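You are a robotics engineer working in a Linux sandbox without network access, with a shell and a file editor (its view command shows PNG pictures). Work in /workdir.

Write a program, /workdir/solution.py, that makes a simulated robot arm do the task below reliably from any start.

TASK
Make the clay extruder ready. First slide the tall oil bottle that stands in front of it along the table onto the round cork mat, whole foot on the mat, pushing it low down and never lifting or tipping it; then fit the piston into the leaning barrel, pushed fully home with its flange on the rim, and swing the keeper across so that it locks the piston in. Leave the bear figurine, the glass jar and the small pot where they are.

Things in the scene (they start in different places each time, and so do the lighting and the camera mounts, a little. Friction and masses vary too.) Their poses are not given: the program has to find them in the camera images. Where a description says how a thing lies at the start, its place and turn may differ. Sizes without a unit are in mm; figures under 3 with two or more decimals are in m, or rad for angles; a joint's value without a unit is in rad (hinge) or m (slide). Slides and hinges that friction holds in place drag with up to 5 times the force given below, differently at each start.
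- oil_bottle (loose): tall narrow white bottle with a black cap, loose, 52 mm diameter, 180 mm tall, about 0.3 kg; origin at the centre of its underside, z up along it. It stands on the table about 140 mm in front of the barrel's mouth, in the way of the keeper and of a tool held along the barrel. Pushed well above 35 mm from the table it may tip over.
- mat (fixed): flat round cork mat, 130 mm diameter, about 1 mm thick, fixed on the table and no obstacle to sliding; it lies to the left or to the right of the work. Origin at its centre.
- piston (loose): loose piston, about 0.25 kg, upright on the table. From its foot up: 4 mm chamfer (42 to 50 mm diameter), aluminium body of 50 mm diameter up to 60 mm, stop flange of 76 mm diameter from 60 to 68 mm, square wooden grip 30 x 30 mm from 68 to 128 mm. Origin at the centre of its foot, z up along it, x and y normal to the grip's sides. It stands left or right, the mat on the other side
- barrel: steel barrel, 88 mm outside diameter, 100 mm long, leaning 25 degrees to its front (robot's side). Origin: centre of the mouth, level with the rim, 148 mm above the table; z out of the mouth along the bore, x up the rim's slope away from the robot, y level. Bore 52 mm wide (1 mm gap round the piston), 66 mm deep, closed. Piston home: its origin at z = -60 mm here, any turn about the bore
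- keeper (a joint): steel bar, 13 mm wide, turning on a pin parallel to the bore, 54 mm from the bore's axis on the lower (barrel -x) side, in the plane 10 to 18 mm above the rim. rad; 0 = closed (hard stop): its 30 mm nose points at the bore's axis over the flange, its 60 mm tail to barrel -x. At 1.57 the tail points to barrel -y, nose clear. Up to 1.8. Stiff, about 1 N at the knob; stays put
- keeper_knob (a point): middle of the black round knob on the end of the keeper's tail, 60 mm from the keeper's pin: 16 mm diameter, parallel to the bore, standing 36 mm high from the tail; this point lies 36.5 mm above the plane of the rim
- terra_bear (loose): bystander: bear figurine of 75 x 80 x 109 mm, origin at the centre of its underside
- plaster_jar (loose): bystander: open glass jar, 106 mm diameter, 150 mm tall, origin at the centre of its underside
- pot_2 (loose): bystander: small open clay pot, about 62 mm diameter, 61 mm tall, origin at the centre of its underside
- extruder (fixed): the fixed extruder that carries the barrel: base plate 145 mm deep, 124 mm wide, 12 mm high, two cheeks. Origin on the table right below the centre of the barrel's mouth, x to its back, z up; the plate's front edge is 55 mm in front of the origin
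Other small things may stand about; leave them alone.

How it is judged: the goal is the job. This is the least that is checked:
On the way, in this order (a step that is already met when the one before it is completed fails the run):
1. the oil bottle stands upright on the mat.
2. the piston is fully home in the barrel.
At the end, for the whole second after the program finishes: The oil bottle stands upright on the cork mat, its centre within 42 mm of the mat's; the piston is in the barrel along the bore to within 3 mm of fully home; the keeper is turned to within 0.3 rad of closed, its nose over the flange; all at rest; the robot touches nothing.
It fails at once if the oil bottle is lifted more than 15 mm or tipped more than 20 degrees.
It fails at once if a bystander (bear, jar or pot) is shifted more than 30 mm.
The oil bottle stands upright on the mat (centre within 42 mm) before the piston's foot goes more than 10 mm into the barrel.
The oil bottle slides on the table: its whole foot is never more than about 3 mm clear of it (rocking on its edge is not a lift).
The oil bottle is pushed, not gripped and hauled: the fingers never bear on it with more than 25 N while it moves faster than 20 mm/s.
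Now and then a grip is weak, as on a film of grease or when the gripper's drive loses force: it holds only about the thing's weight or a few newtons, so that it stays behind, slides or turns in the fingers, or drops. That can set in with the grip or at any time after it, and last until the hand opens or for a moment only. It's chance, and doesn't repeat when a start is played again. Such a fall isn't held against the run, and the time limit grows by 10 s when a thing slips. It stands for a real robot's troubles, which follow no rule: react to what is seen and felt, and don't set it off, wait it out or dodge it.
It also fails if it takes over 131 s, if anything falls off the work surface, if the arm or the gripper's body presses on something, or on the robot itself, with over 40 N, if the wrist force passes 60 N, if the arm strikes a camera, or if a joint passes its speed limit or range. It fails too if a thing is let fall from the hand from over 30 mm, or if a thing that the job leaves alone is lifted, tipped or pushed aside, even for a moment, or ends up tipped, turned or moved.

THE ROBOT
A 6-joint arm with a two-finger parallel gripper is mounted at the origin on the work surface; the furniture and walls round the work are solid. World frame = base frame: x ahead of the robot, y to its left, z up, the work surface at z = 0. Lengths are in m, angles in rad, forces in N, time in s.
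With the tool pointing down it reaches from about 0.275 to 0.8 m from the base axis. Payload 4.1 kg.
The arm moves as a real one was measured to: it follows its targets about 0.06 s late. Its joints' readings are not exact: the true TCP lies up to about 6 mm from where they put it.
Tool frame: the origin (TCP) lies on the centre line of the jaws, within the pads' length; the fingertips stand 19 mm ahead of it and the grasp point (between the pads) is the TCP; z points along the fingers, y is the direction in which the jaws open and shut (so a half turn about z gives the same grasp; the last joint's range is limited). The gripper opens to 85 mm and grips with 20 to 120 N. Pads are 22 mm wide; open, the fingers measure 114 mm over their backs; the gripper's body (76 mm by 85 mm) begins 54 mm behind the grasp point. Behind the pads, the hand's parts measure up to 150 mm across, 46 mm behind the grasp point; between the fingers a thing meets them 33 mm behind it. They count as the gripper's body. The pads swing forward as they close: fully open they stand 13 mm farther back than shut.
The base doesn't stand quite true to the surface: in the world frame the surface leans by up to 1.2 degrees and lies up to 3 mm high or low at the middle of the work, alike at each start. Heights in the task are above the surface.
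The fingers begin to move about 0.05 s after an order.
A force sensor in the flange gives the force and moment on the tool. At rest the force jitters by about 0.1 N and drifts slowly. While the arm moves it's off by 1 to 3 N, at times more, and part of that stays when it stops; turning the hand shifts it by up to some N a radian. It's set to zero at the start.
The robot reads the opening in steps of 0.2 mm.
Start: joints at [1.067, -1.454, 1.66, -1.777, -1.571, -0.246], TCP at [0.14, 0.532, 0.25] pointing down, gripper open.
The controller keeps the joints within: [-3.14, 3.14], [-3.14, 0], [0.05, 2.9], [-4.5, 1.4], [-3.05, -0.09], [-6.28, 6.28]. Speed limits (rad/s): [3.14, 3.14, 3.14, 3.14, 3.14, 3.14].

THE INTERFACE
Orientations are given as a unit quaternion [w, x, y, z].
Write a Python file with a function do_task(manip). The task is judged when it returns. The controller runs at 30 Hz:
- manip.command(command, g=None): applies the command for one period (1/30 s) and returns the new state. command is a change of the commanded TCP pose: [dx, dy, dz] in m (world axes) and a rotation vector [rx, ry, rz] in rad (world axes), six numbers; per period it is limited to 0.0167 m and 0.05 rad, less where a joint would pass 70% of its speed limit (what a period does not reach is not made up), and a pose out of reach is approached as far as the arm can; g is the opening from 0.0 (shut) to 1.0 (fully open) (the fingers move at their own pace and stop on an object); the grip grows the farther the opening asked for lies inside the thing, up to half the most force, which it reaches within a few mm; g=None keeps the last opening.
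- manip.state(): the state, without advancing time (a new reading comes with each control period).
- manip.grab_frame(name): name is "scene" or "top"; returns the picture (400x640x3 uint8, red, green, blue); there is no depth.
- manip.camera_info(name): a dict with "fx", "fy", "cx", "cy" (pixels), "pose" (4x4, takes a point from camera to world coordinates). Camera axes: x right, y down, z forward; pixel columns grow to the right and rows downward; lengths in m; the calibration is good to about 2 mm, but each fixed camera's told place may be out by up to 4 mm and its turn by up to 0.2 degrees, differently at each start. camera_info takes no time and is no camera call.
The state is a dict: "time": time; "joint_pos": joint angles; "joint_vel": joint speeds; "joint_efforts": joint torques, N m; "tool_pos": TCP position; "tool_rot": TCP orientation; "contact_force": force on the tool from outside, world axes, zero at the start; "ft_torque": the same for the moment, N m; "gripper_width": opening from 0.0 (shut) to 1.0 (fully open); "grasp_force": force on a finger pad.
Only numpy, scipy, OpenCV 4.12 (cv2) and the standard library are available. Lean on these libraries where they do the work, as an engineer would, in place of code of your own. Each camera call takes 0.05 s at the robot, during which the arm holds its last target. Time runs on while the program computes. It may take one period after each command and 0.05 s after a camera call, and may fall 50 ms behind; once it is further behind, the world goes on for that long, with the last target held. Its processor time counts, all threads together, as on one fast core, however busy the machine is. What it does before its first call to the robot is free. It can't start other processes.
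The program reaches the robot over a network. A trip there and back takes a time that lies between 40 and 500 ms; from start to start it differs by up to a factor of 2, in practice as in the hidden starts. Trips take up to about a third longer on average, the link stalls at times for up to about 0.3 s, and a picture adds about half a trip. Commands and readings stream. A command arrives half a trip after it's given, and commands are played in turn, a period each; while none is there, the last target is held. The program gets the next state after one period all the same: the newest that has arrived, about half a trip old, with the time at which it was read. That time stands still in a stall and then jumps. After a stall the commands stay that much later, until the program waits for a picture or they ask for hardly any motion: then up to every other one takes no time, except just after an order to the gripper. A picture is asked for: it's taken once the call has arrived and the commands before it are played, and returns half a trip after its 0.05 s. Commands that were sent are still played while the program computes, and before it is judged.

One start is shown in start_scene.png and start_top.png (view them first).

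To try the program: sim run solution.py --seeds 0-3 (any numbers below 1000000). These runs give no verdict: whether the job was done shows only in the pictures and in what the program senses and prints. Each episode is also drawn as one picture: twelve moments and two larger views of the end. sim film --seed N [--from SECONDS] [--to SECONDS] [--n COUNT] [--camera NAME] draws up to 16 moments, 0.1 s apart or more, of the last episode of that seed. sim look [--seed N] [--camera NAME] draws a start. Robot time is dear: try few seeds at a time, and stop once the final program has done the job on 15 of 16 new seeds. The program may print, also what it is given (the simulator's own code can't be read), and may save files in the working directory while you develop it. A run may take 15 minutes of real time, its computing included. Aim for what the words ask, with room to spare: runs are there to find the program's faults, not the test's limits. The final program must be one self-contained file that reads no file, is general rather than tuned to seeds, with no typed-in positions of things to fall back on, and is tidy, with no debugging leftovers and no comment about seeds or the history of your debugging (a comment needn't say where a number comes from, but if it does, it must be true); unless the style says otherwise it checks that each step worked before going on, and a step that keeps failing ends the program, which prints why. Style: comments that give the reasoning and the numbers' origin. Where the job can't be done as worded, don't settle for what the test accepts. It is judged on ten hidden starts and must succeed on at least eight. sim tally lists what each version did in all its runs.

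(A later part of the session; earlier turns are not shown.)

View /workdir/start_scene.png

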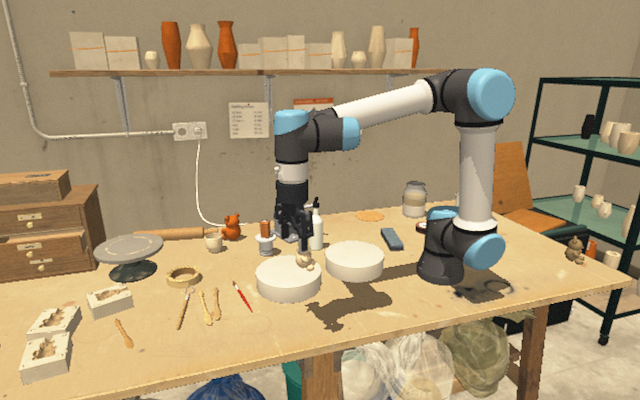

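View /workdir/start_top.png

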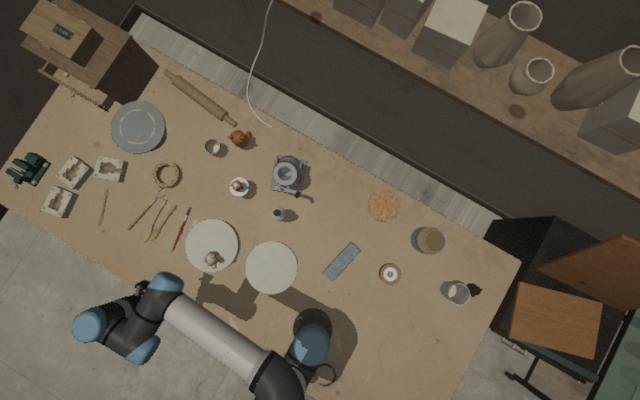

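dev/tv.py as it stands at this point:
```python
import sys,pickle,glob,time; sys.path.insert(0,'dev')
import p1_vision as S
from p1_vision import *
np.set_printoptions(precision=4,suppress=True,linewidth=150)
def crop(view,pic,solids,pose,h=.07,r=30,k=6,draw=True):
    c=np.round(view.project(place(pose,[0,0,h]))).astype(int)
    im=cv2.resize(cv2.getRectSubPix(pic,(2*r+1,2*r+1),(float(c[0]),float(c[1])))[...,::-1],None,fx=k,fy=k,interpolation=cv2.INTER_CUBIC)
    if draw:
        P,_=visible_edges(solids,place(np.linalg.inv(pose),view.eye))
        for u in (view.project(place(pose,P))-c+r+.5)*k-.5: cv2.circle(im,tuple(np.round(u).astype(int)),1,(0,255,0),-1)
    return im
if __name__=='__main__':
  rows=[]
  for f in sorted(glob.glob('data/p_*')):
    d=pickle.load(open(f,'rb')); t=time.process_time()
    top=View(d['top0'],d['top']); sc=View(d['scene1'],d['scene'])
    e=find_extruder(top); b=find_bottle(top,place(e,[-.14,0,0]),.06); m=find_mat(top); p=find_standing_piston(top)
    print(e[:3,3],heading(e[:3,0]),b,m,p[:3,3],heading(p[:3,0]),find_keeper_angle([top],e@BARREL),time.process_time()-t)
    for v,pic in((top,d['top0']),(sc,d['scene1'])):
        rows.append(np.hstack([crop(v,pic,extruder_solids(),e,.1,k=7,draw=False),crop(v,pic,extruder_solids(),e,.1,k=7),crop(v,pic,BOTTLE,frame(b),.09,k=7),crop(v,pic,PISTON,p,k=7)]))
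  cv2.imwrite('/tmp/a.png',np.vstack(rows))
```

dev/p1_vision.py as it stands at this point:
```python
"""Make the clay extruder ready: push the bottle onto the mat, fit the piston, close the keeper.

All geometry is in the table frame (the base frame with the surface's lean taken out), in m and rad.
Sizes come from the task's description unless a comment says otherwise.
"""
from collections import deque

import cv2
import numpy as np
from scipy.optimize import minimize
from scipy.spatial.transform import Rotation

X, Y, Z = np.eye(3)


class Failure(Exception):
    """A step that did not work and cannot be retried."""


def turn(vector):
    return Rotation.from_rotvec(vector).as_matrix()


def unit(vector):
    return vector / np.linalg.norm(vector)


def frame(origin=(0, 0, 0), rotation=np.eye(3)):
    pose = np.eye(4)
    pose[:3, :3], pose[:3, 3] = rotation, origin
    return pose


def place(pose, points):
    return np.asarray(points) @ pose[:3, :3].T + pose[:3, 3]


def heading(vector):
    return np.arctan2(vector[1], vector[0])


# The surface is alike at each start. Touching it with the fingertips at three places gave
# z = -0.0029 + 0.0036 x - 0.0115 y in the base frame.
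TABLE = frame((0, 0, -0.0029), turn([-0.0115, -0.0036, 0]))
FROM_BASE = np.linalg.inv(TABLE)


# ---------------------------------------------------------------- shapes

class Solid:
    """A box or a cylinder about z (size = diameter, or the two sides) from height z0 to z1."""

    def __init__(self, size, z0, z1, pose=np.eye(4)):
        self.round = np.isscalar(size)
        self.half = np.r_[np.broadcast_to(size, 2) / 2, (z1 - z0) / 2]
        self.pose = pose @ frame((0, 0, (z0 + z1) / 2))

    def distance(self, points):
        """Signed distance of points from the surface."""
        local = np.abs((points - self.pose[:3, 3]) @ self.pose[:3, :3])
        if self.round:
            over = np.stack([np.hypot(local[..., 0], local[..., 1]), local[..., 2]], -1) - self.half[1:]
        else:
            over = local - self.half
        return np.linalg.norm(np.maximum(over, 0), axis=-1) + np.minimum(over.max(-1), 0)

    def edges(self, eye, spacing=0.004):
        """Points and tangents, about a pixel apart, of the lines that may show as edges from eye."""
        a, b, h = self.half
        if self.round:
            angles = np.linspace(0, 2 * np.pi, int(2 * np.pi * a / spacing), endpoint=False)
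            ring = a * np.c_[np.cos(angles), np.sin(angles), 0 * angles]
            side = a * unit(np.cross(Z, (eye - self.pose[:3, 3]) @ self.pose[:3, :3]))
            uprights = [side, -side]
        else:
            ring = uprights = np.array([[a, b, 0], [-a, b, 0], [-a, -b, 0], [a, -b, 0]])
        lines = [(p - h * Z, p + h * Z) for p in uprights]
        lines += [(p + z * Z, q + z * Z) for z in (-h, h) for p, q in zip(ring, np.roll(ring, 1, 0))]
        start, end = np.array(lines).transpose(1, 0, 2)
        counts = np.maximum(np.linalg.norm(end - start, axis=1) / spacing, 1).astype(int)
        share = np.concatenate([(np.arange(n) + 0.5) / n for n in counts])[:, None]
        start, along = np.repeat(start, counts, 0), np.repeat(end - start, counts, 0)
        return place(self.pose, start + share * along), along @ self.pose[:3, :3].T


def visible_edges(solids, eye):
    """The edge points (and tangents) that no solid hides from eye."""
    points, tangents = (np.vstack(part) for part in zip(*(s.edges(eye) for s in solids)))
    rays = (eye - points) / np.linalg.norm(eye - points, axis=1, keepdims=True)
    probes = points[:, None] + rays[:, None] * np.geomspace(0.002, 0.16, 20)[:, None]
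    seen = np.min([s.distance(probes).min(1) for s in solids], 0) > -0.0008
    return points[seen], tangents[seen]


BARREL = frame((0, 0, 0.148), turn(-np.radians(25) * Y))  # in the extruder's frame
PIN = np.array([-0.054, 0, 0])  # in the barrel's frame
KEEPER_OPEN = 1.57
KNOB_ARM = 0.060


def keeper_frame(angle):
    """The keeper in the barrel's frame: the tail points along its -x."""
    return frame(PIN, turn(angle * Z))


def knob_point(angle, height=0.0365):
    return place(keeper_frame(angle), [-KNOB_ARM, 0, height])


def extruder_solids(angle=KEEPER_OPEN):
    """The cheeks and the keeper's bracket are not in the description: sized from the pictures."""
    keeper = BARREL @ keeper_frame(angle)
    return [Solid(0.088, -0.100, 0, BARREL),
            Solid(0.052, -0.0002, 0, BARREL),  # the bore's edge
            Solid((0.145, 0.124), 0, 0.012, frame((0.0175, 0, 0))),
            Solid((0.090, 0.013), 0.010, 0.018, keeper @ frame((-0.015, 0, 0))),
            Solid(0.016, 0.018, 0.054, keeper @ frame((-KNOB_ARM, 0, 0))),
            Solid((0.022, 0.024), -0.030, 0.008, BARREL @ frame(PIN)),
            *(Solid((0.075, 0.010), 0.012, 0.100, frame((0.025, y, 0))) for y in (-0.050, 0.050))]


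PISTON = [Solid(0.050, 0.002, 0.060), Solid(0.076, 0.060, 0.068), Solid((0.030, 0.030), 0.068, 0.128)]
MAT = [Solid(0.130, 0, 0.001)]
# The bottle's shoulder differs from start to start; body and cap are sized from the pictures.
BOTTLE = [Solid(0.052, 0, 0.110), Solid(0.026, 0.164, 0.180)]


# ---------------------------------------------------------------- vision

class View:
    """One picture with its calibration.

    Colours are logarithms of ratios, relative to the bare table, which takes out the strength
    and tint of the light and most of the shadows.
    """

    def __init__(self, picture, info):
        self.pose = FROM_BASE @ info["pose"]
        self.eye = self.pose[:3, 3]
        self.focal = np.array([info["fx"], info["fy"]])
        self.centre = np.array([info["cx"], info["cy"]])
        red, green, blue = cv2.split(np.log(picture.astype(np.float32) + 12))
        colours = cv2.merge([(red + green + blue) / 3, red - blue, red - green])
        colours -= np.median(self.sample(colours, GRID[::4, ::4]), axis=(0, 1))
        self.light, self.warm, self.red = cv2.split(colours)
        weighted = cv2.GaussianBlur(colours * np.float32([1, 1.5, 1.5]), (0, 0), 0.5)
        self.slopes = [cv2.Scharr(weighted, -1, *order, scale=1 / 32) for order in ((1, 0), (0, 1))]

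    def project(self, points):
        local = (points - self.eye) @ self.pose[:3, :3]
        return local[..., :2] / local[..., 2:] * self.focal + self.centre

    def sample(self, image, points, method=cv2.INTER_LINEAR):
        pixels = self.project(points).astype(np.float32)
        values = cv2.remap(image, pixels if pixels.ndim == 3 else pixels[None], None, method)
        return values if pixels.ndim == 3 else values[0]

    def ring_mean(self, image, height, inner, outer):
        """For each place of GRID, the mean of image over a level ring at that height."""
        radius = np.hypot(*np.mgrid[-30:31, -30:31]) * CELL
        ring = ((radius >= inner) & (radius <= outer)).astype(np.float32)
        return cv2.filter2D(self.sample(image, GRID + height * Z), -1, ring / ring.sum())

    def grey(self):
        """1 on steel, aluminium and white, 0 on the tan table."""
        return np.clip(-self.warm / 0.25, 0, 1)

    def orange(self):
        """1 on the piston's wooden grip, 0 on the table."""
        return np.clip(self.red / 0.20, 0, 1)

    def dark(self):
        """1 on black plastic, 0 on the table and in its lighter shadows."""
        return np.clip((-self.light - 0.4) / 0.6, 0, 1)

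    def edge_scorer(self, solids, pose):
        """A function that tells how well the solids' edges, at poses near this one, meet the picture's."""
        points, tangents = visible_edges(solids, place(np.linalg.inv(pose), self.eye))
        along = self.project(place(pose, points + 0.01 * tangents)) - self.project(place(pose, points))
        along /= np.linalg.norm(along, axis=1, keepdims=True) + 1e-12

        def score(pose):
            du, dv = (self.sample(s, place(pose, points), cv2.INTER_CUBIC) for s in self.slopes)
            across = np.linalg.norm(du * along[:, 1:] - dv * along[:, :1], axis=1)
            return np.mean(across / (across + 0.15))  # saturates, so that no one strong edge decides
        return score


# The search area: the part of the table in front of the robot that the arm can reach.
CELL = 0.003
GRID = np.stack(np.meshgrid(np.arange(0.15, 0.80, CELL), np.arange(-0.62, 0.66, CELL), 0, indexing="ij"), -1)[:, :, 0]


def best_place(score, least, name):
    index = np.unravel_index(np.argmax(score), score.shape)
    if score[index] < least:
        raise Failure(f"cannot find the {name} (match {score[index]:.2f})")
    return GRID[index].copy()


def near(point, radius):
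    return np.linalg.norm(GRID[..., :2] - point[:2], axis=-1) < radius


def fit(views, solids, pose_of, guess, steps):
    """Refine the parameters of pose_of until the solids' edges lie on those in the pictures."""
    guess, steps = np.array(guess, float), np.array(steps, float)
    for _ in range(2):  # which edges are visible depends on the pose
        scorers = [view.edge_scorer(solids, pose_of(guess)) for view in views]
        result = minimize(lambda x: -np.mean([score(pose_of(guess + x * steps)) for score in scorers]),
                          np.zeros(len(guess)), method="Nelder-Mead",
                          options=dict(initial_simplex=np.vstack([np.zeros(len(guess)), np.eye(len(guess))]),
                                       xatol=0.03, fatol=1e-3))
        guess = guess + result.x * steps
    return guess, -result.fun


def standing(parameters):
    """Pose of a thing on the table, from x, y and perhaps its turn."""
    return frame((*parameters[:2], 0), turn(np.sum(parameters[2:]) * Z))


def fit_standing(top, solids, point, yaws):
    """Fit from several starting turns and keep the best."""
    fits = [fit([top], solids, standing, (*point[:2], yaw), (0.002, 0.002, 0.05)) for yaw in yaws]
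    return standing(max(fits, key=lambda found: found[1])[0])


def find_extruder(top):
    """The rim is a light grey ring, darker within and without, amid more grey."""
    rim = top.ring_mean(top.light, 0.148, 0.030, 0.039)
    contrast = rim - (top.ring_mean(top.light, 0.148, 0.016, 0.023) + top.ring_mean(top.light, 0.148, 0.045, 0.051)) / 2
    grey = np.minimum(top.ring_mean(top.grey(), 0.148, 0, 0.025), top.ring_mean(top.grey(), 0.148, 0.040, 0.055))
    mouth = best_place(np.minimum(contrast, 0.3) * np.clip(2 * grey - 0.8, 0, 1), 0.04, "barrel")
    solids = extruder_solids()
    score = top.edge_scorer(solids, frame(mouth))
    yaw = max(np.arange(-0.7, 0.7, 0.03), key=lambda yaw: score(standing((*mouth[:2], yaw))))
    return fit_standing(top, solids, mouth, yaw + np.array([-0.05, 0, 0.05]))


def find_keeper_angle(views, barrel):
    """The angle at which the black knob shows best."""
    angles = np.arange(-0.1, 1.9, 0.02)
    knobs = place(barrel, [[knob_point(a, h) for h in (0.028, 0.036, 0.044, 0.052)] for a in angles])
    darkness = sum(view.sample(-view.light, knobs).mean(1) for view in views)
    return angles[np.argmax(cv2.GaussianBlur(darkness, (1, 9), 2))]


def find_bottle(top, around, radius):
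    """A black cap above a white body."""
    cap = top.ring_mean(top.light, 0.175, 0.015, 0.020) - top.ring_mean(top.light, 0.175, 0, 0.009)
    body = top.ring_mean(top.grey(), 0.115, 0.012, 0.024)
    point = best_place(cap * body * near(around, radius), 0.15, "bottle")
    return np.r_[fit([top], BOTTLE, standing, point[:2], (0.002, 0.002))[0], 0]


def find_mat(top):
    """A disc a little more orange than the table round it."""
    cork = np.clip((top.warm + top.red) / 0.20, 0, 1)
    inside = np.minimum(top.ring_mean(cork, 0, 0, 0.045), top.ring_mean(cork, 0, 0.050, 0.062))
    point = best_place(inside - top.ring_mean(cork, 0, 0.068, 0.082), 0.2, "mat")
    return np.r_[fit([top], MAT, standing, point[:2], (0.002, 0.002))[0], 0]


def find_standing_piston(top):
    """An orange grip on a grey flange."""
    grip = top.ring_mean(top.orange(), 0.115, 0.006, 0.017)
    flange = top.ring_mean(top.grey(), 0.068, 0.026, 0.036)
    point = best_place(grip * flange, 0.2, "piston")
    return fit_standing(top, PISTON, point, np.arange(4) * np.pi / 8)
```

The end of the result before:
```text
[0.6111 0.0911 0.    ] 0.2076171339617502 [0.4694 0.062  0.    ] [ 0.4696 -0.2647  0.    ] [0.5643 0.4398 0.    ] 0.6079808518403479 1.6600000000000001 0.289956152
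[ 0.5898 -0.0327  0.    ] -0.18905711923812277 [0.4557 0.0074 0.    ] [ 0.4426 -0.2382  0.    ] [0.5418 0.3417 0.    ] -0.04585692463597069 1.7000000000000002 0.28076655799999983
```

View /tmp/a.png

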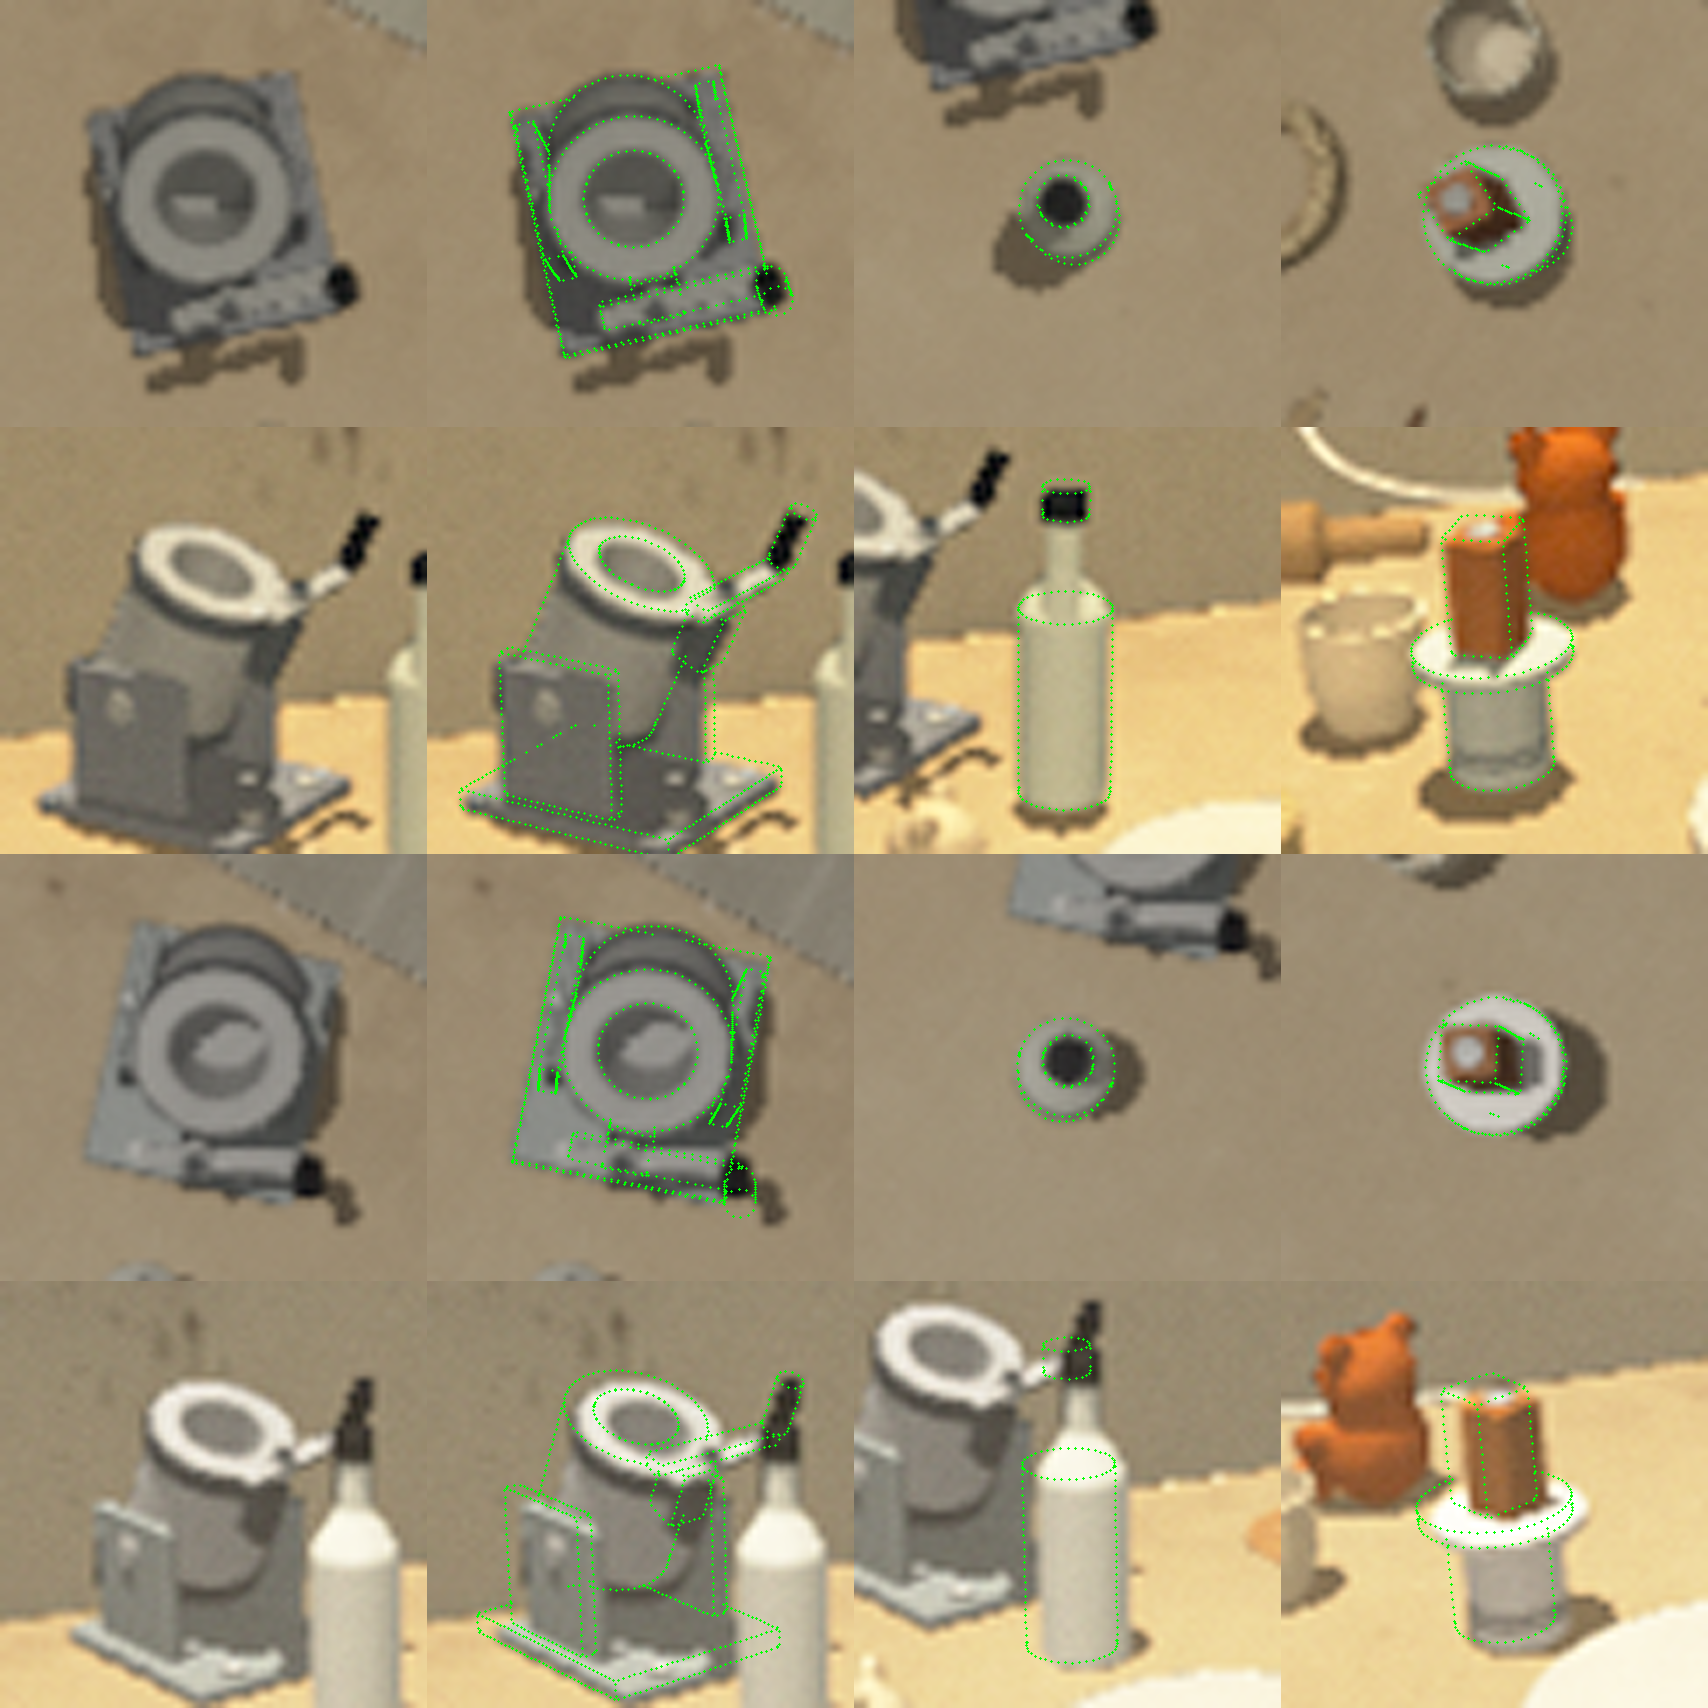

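```bash
cd /workdir; cat > dev/tv2.py <<'E'
from tv import *
d=pickle.load(open(sorted(glob.glob('data/p_*'))[0],'rb'))
sc=[]
old=S.best_place
def bp(s,l,n): sc.append(round(float(s.max()),2)); return old(s,-1,n)
S.best_place=bp
tiles=[];lay=[]
for i in range(40):
    pic=cv2.imread(f'data/look/top_{i}.png')[...,::-1].copy(); sc.clear()
    top=View(pic,d['top'])
    e=find_extruder(top); b=find_bottle(top,place(e,[-.14,0,0]),.06); m=find_mat(top); p=find_standing_piston(top)
    I=np.linalg.inv(e); lay.append((e,b,m,p))
    print(i,sc,e[:2,3].round(3),round(heading(e[:3,0]),2),'b',place(I,b)[:2].round(3),'m',place(I,m)[:2].round(3),'p',place(I,p[:3,3])[:2].round(3),round(find_keeper_angle([top],e@BARREL),2))
    tiles.append(np.hstack([crop(top,pic,extruder_solids(1.68),e,.1,r=24,k=4),cv2.resize(np.vstack([crop(top,pic,BOTTLE,frame(b),.09,r=14,k=5),crop(top,pic,MAT,frame(m),0,r=21,k=5)[::1,::1][np.linspace(0,214,145).astype(int)][:,np.linspace(0,214,145).astype(int)]]),(98,196)),cv2.resize(crop(top,pic,PISTON,p,.1,r=14,k=7),(196,196))]))
pickle.dump(lay,open('data/lay.pkl','wb'))
cv2.imwrite('/tmp/a.png',np.vstack([np.hstack(tiles[i:i+4]) for i in range(0,40,4)]))
E
python3 dev/tv2.py
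```

View /tmp/a.png

```text
0 [0.3, 0.71, 0.86, 0.51] [ 0.557 -0.054] -0.21 b [-0.138  0.016] m [-0.11  -0.229] p [-0.115  0.358] 1.74
1 [0.3, 0.73, 0.84, 0.53] [0.611 0.091] 0.21 b [-0.145  0.001] m [-0.211 -0.319] p [0.026 0.351] 1.68
2 [0.27, 0.64, 0.89, 0.59] [0.559 0.057] -0.14 b [-0.137  0.007] m [-0.102  0.292] p [-0.055 -0.256] 1.7
3 [0.26, 0.41, 0.85, 0.53] [0.61  0.144] 0.06 b [-0.145  0.002] m [-0.179 -0.406] p [-0.038  0.147] 1.68
4 [0.28, 0.55, 0.85, 0.58] [ 0.553 -0.003] -0.18 b [-0.139 -0.004] m [-0.114  0.363] p [-0.082 -0.198] 1.72
5 [0.22, 0.38, 0.69, 0.61] [0.553 0.002] -0.1 b [-0.143 -0.004] m [-0.112  0.364] p [-0.112 -0.206] 1.66
6 [0.22, 0.38, 0.86, 0.45] [0.556 0.037] -0.1 b [-0.133  0.005] m [-0.055 -0.328] p [-0.052  0.315] 1.58
7 [0.28, 0.68, 0.88, 0.63] [0.639 0.152] -0.1 b [-0.145  0.013] m [-0.12   0.227] p [-0.157 -0.488] 1.68
8 [0.26, 0.33, 0.71, 0.6] [0.586 0.146] 0.12 b [-0.134 -0.002] m [-0.207 -0.396] p [-0.06   0.131] 1.68
9 [0.3, 0.53, 0.87, 0.59] [0.58  0.061] 0.1 b [-0.137  0.013] m [-0.201 -0.348] p [-0.041  0.228] 1.78
10 [0.2, 0.39, 0.85, 0.47] [0.553 0.155] -0.12 b [-0.139 -0.005] m [-0.058 -0.398] p [-0.087  0.274] 1.64
11 [0.3, 0.8, 0.83, 0.51] [ 0.531 -0.026] -0.23 b [-0.145  0.011] m [-0.056 -0.253] p [-0.108  0.257] 1.6
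12 [0.25, 0.64, 0.86, 0.53] [0.617 0.158] -0.15 b [-0.143 -0.002] m [-0.115 -0.452] p [-0.113  0.163] 1.68
13 [0.21, 0.37, 0.89, 0.46] [0.632 0.131] -0.11 b [-0.147  0.011] m [-0.106  0.23 ] p [-0.131 -0.549] 1.56
14 [0.3, 0.57, 0.85, 0.59] [0.55  0.117] 0.16 b [-0.139  0.001] m [-0.201 -0.35 ] p [-0.063  0.253] 1.68
15 [0.17, 0.23, 0.83, 0.5] [ 0.564 -0.002] -0.23 b [-0.141 -0.01 ] m [-0.139  0.353] p [-0.077 -0.407] 1.66
16 [0.28, 0.59, 0.89, 0.59] [0.651 0.091] -0.07 b [-0.138 -0.01 ] m [-0.176  0.257] p [-0.246 -0.283] 1.78
17 [0.23, 0.34, 0.83, 0.4] [0.564 0.072] -0.05 b [-0.147 -0.002] m [-0.076 -0.371] p [-0.055  0.339] 1.62
18 [0.3, 0.59, 0.85, 0.53] [0.541 0.096] -0.14 b [-0.132  0.008] m [-0.034 -0.352] p [-0.091  0.27 ] 1.72
19 [0.17, 0.48, 0.87, 0.58] [0.584 0.135] -0.16 b [-0.141  0.009] m [-0.128  0.222] p [-0.172 -0.35 ] 1.68
20 [0.3, 0.83, 0.89, 0.5] [0.622 0.122] 0.01 b [-0.142 -0.009] m [-0.098  0.252] p [-0.262 -0.32 ] 1.7
21 [0.2, 0.33, 0.88, 0.51] [0.595 0.049] -0.22 b [-0.138  0.013] m [-0.131  0.304] p [-0.182 -0.274] 1.78
22 [0.3, 0.53, 0.84, 0.62] [ 0.538 -0.052] 0.04 b [-0.139  0.014] m [-0.15  -0.204] p [-0.015  0.296] 1.82
23 [0.3, 0.78, 0.85, 0.49] [0.609 0.145] -0.16 b [-0.138  0.014] m [-0.107 -0.429] p [-0.111  0.293] 1.74
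24 [0.13, 0.51, 0.7, 0.64] [0.549 0.101] 0.0 b [-0.141  0.004] m [-0.098 -0.35 ] p [-0.048  0.168] 1.7
25 [0.18, 0.5, 0.89, 0.44] [0.596 0.016] -0.08 b [-0.146 -0.005] m [-0.115  0.338] p [-0.072 -0.182] 1.66
26 [0.28, 0.38, 0.86, 0.46] [0.623 0.139] 0.04 b [-0.136 -0.002] m [-0.207 -0.361] p [-0.036  0.165] 1.88
27 [0.3, 0.66, 0.85, 0.58] [0.578 0.16 ] -0.11 b [-0.133  0.007] m [-0.1   -0.392] p [-0.081  0.172] 1.58
28 [0.29, 0.56, 0.88, 0.56] [0.619 0.083] -0.19 b [-0.147 -0.003] m [-0.167  0.285] p [-0.185 -0.252] 1.68
29 [0.3, 0.75, 0.84, 0.49] [0.564 0.115] -0.11 b [-0.145 -0.009] m [-0.093 -0.362] p [-0.112  0.33 ] 1.74
30 [0.24, 0.55, 0.85, 0.56] [0.56  0.044] 0.01 b [-0.135  0.011] m [-0.102 -0.285] p [-0.071  0.256] 1.82
31 [0.22, 0.43, 0.82, 0.55] [0.641 0.098] -0.03 b [-0.138 -0.009] m [-0.157 -0.34 ] p [-0.076  0.283] 1.72
32 [0.24, 0.64, 0.87, 0.58] [0.604 0.086] -0.11 b [-0.138  0.009] m [-0.106  0.273] p [-0.134 -0.393] 1.64
33 [0.25, 0.87, 0.89, 0.54] [0.61  0.102] -0.13 b [-0.138 -0.004] m [-0.17  0.22] p [-0.153 -0.391] 1.66
34 [0.16, 0.32, 0.87, 0.54] [0.549 0.113] 0.08 b [-0.141  0.006] m [-0.007  0.269] p [-0.15  -0.375] 1.54
35 [0.21, 0.29, 0.83, 0.48] [0.602 0.077] 0.21 b [-0.146 -0.006] m [-0.241 -0.262] p [0.029 0.311] 1.74
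36 [0.25, 0.46, 0.89, 0.56] [0.575 0.145] -0.02 b [-0.138  0.005] m [-0.098  0.182] p [-0.212 -0.43 ] 1.66
37 [0.3, 0.62, 0.83, 0.55] [0.546 0.084] 0.08 b [-0.141  0.   ] m [-0.134 -0.354] p [-0.036  0.143] 1.66
38 [0.25, 0.38, 0.88, 0.55] [0.581 0.006] 0.04 b [-0.135 -0.011] m [-0.072  0.347] p [-0.266 -0.359] 1.72
39 [0.3, 0.54, 0.84, 0.5] [ 0.566 -0.007] -0.1 b [-0.14   0.006] m [-0.067 -0.294] p [-0.065  0.414] 1.76
```

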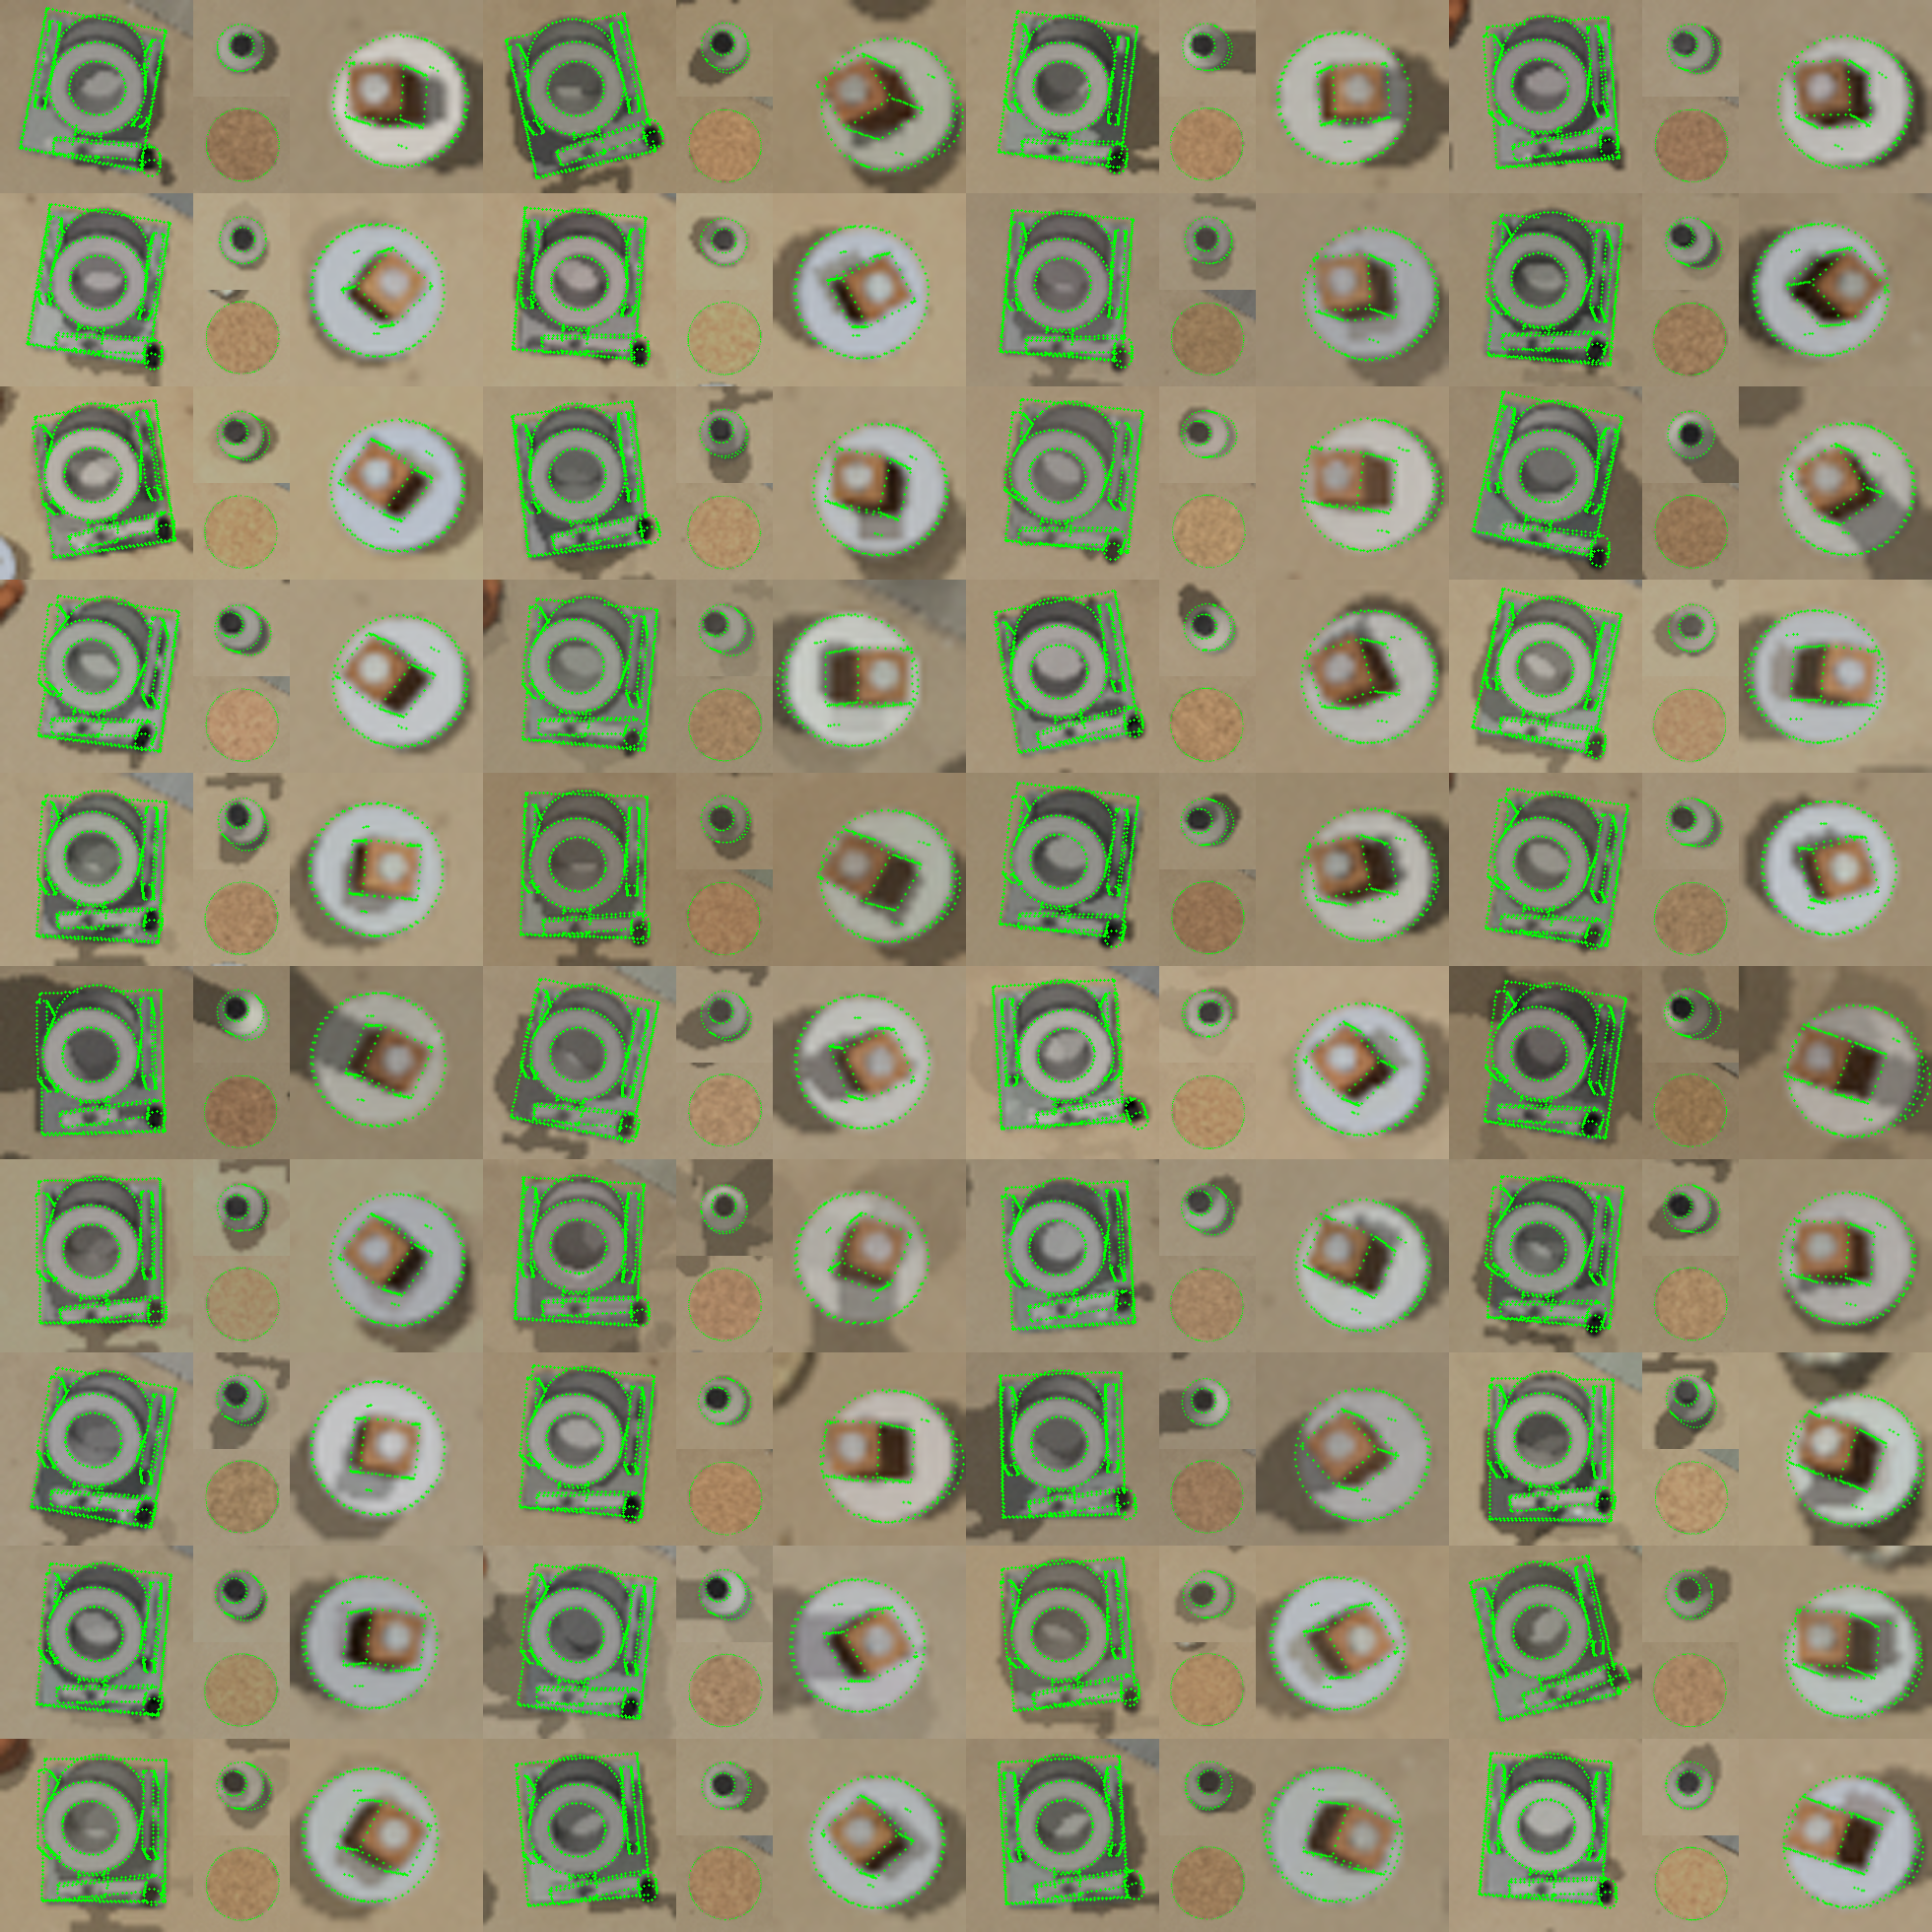

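```bash
cd /workdir; python3 - <<'E'
s=open('dev/p1_vision.py').read()
s=s.replace('''        along /= np.linalg.norm(along, axis=1, keepdims=True) + 1e-12
''','''        weight = np.linalg.norm(along, axis=1) + 1e-12  # an edge seen end-on counts for little
        along /= weight[:, None]
        weight /= weight.sum()
''').replace("return np.mean(across / (across + 0.15))  #","return weight @ (across / (across + 0.15))  #")
s=s.replace('''        start, along = np.repeat(start, counts, 0), np.repeat(end - start, counts, 0)
        return place(self.pose, start + share * along), along @ self.pose[:3, :3].T''','''        points = np.repeat(start, counts, 0) + share * np.repeat(end - start, counts, 0)
        return place(self.pose, points), np.repeat((end - start) / counts[:, None], counts, 0) @ self.pose[:3, :3].T''')
s=s.replace("points + 0.01 * tangents","points + tangents")
s+='''

def find_jar(top):
    """The glass jar shows as a dull disc, a little darker than the table all round."""
    sides = []
    for angle in np.arange(12) * np.pi / 6:
        outward = np.array([np.cos(angle), np.sin(angle), 0])
        inner, outer = (top.sample(top.light, GRID + 0.11 * Z + r * outward) for r in (0.047, 0.060))
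        sides.append(np.minimum(np.abs(outer - inner), 0.15))
    inside = top.ring_mean(top.light, 0.11, 0, 0.045)
    plain = top.ring_mean(top.grey() + top.orange(), 0.11, 0, 0.035) < 0.6
    return best_place(np.mean(sides, 0) * (inside < -0.08) * plain, 0, "jar")
'''
open('dev/p1_vision.py','w').write(s)
E
cat > dev/tv3.py <<'E'
from tv import *
d=pickle.load(open(sorted(glob.glob('data/p_*'))[0],'rb'))
lay=pickle.load(open('data/lay.pkl','rb'))
tiles=[]
for i in range(40):
    pic=cv2.imread(f'data/look/top_{i}.png')[...,::-1].copy()
    top=View(pic,d['top']); j=find_jar(top)
    print(i,j.round(3),np.linalg.norm(j-lay[i][3][:3,3]).round(3),end=' | ')
    tiles.append(crop(top,pic,[Solid(.106,0,.11)],frame(j),.1,r=35,k=3,draw=i%2))
cv2.imwrite('/tmp/a.png',np.vstack([np.hstack(tiles[i:i+8]) for i in range(0,40,8)]))
E
python3 dev/tv3.py
```

View /tmp/a.png

```text
0 [ 0.327 -0.458  0.   ] 0.801 | 1 [ 0.366 -0.455  0.   ] 0.917 | 2 [ 0.549 -0.011  0.   ] 0.196 | 3 [ 0.339 -0.467  0.   ] 0.788 | 4 [ 0.324 -0.443  0.   ] 0.283 | 5 [ 0.33 -0.44  0.  ] 0.265 | 6 [ 0.321 -0.434  0.   ] 0.818 | 7 [ 0.303 -0.431  0.   ] 0.173 | 8 [ 0.363 -0.485  0.   ] 0.767 | 9 [0.573 0.508 0.   ] 0.232 | 10 [0.189 0.568 0.   ] 0.336 | 11 [0.54  0.523 0.   ] 0.28 | 12 [ 0.336 -0.41   0.   ] 0.77 | 13 [0.573 0.526 0.   ] 0.936 | 14 [ 0.357 -0.437  0.   ] 0.799 | 15 [ 0.288 -0.455  0.   ] 0.131 | 16 [ 0.318 -0.509  0.   ] 0.342 | 17 [ 0.312 -0.485  0.   ] 0.924 | 18 [ 0.279 -0.5    0.   ] 0.9 | 19 [ 0.315 -0.515  0.   ] 0.335 | 20 [ 0.327 -0.446  0.   ] 0.248 | 21 [ 0.261 -0.455  0.   ] 0.293 | 22 [ 0.321 -0.461  0.   ] 0.729 | 23 [0.585 0.526 0.   ] 0.085 | 24 [0.579 0.523 0.   ] 0.266 | 25 [0.573 0.541 0.   ] 0.704 | 26 [ 0.333 -0.428  0.   ] 0.772 | 27 [ 0.306 -0.377  0.   ] 0.747 | 28 [ 0.342 -0.449  0.   ] 0.324 | 29 [ 0.309 -0.458  0.   ] 0.93 | 30 [ 0.345 -0.425  0.   ] 0.738 | 31 [ 0.351 -0.443  0.   ] 0.855 | 32 [ 0.303 -0.404  0.   ] 0.169 | 33 [ 0.288 -0.533  0.   ] 0.293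 | 34 [ 0.306 -0.482  0.   ] 0.243 | 35 [ 0.297 -0.455  0.   ] 0.884 | 36 [ 0.306 -0.494  0.   ] 0.219 | 37 [ 0.306 -0.44   0.   ] 0.691 | 38 [ 0.288 -0.494  0.   ] 0.138 | 39 [ 0.333 -0.476  0.   ] 0.911 |
```

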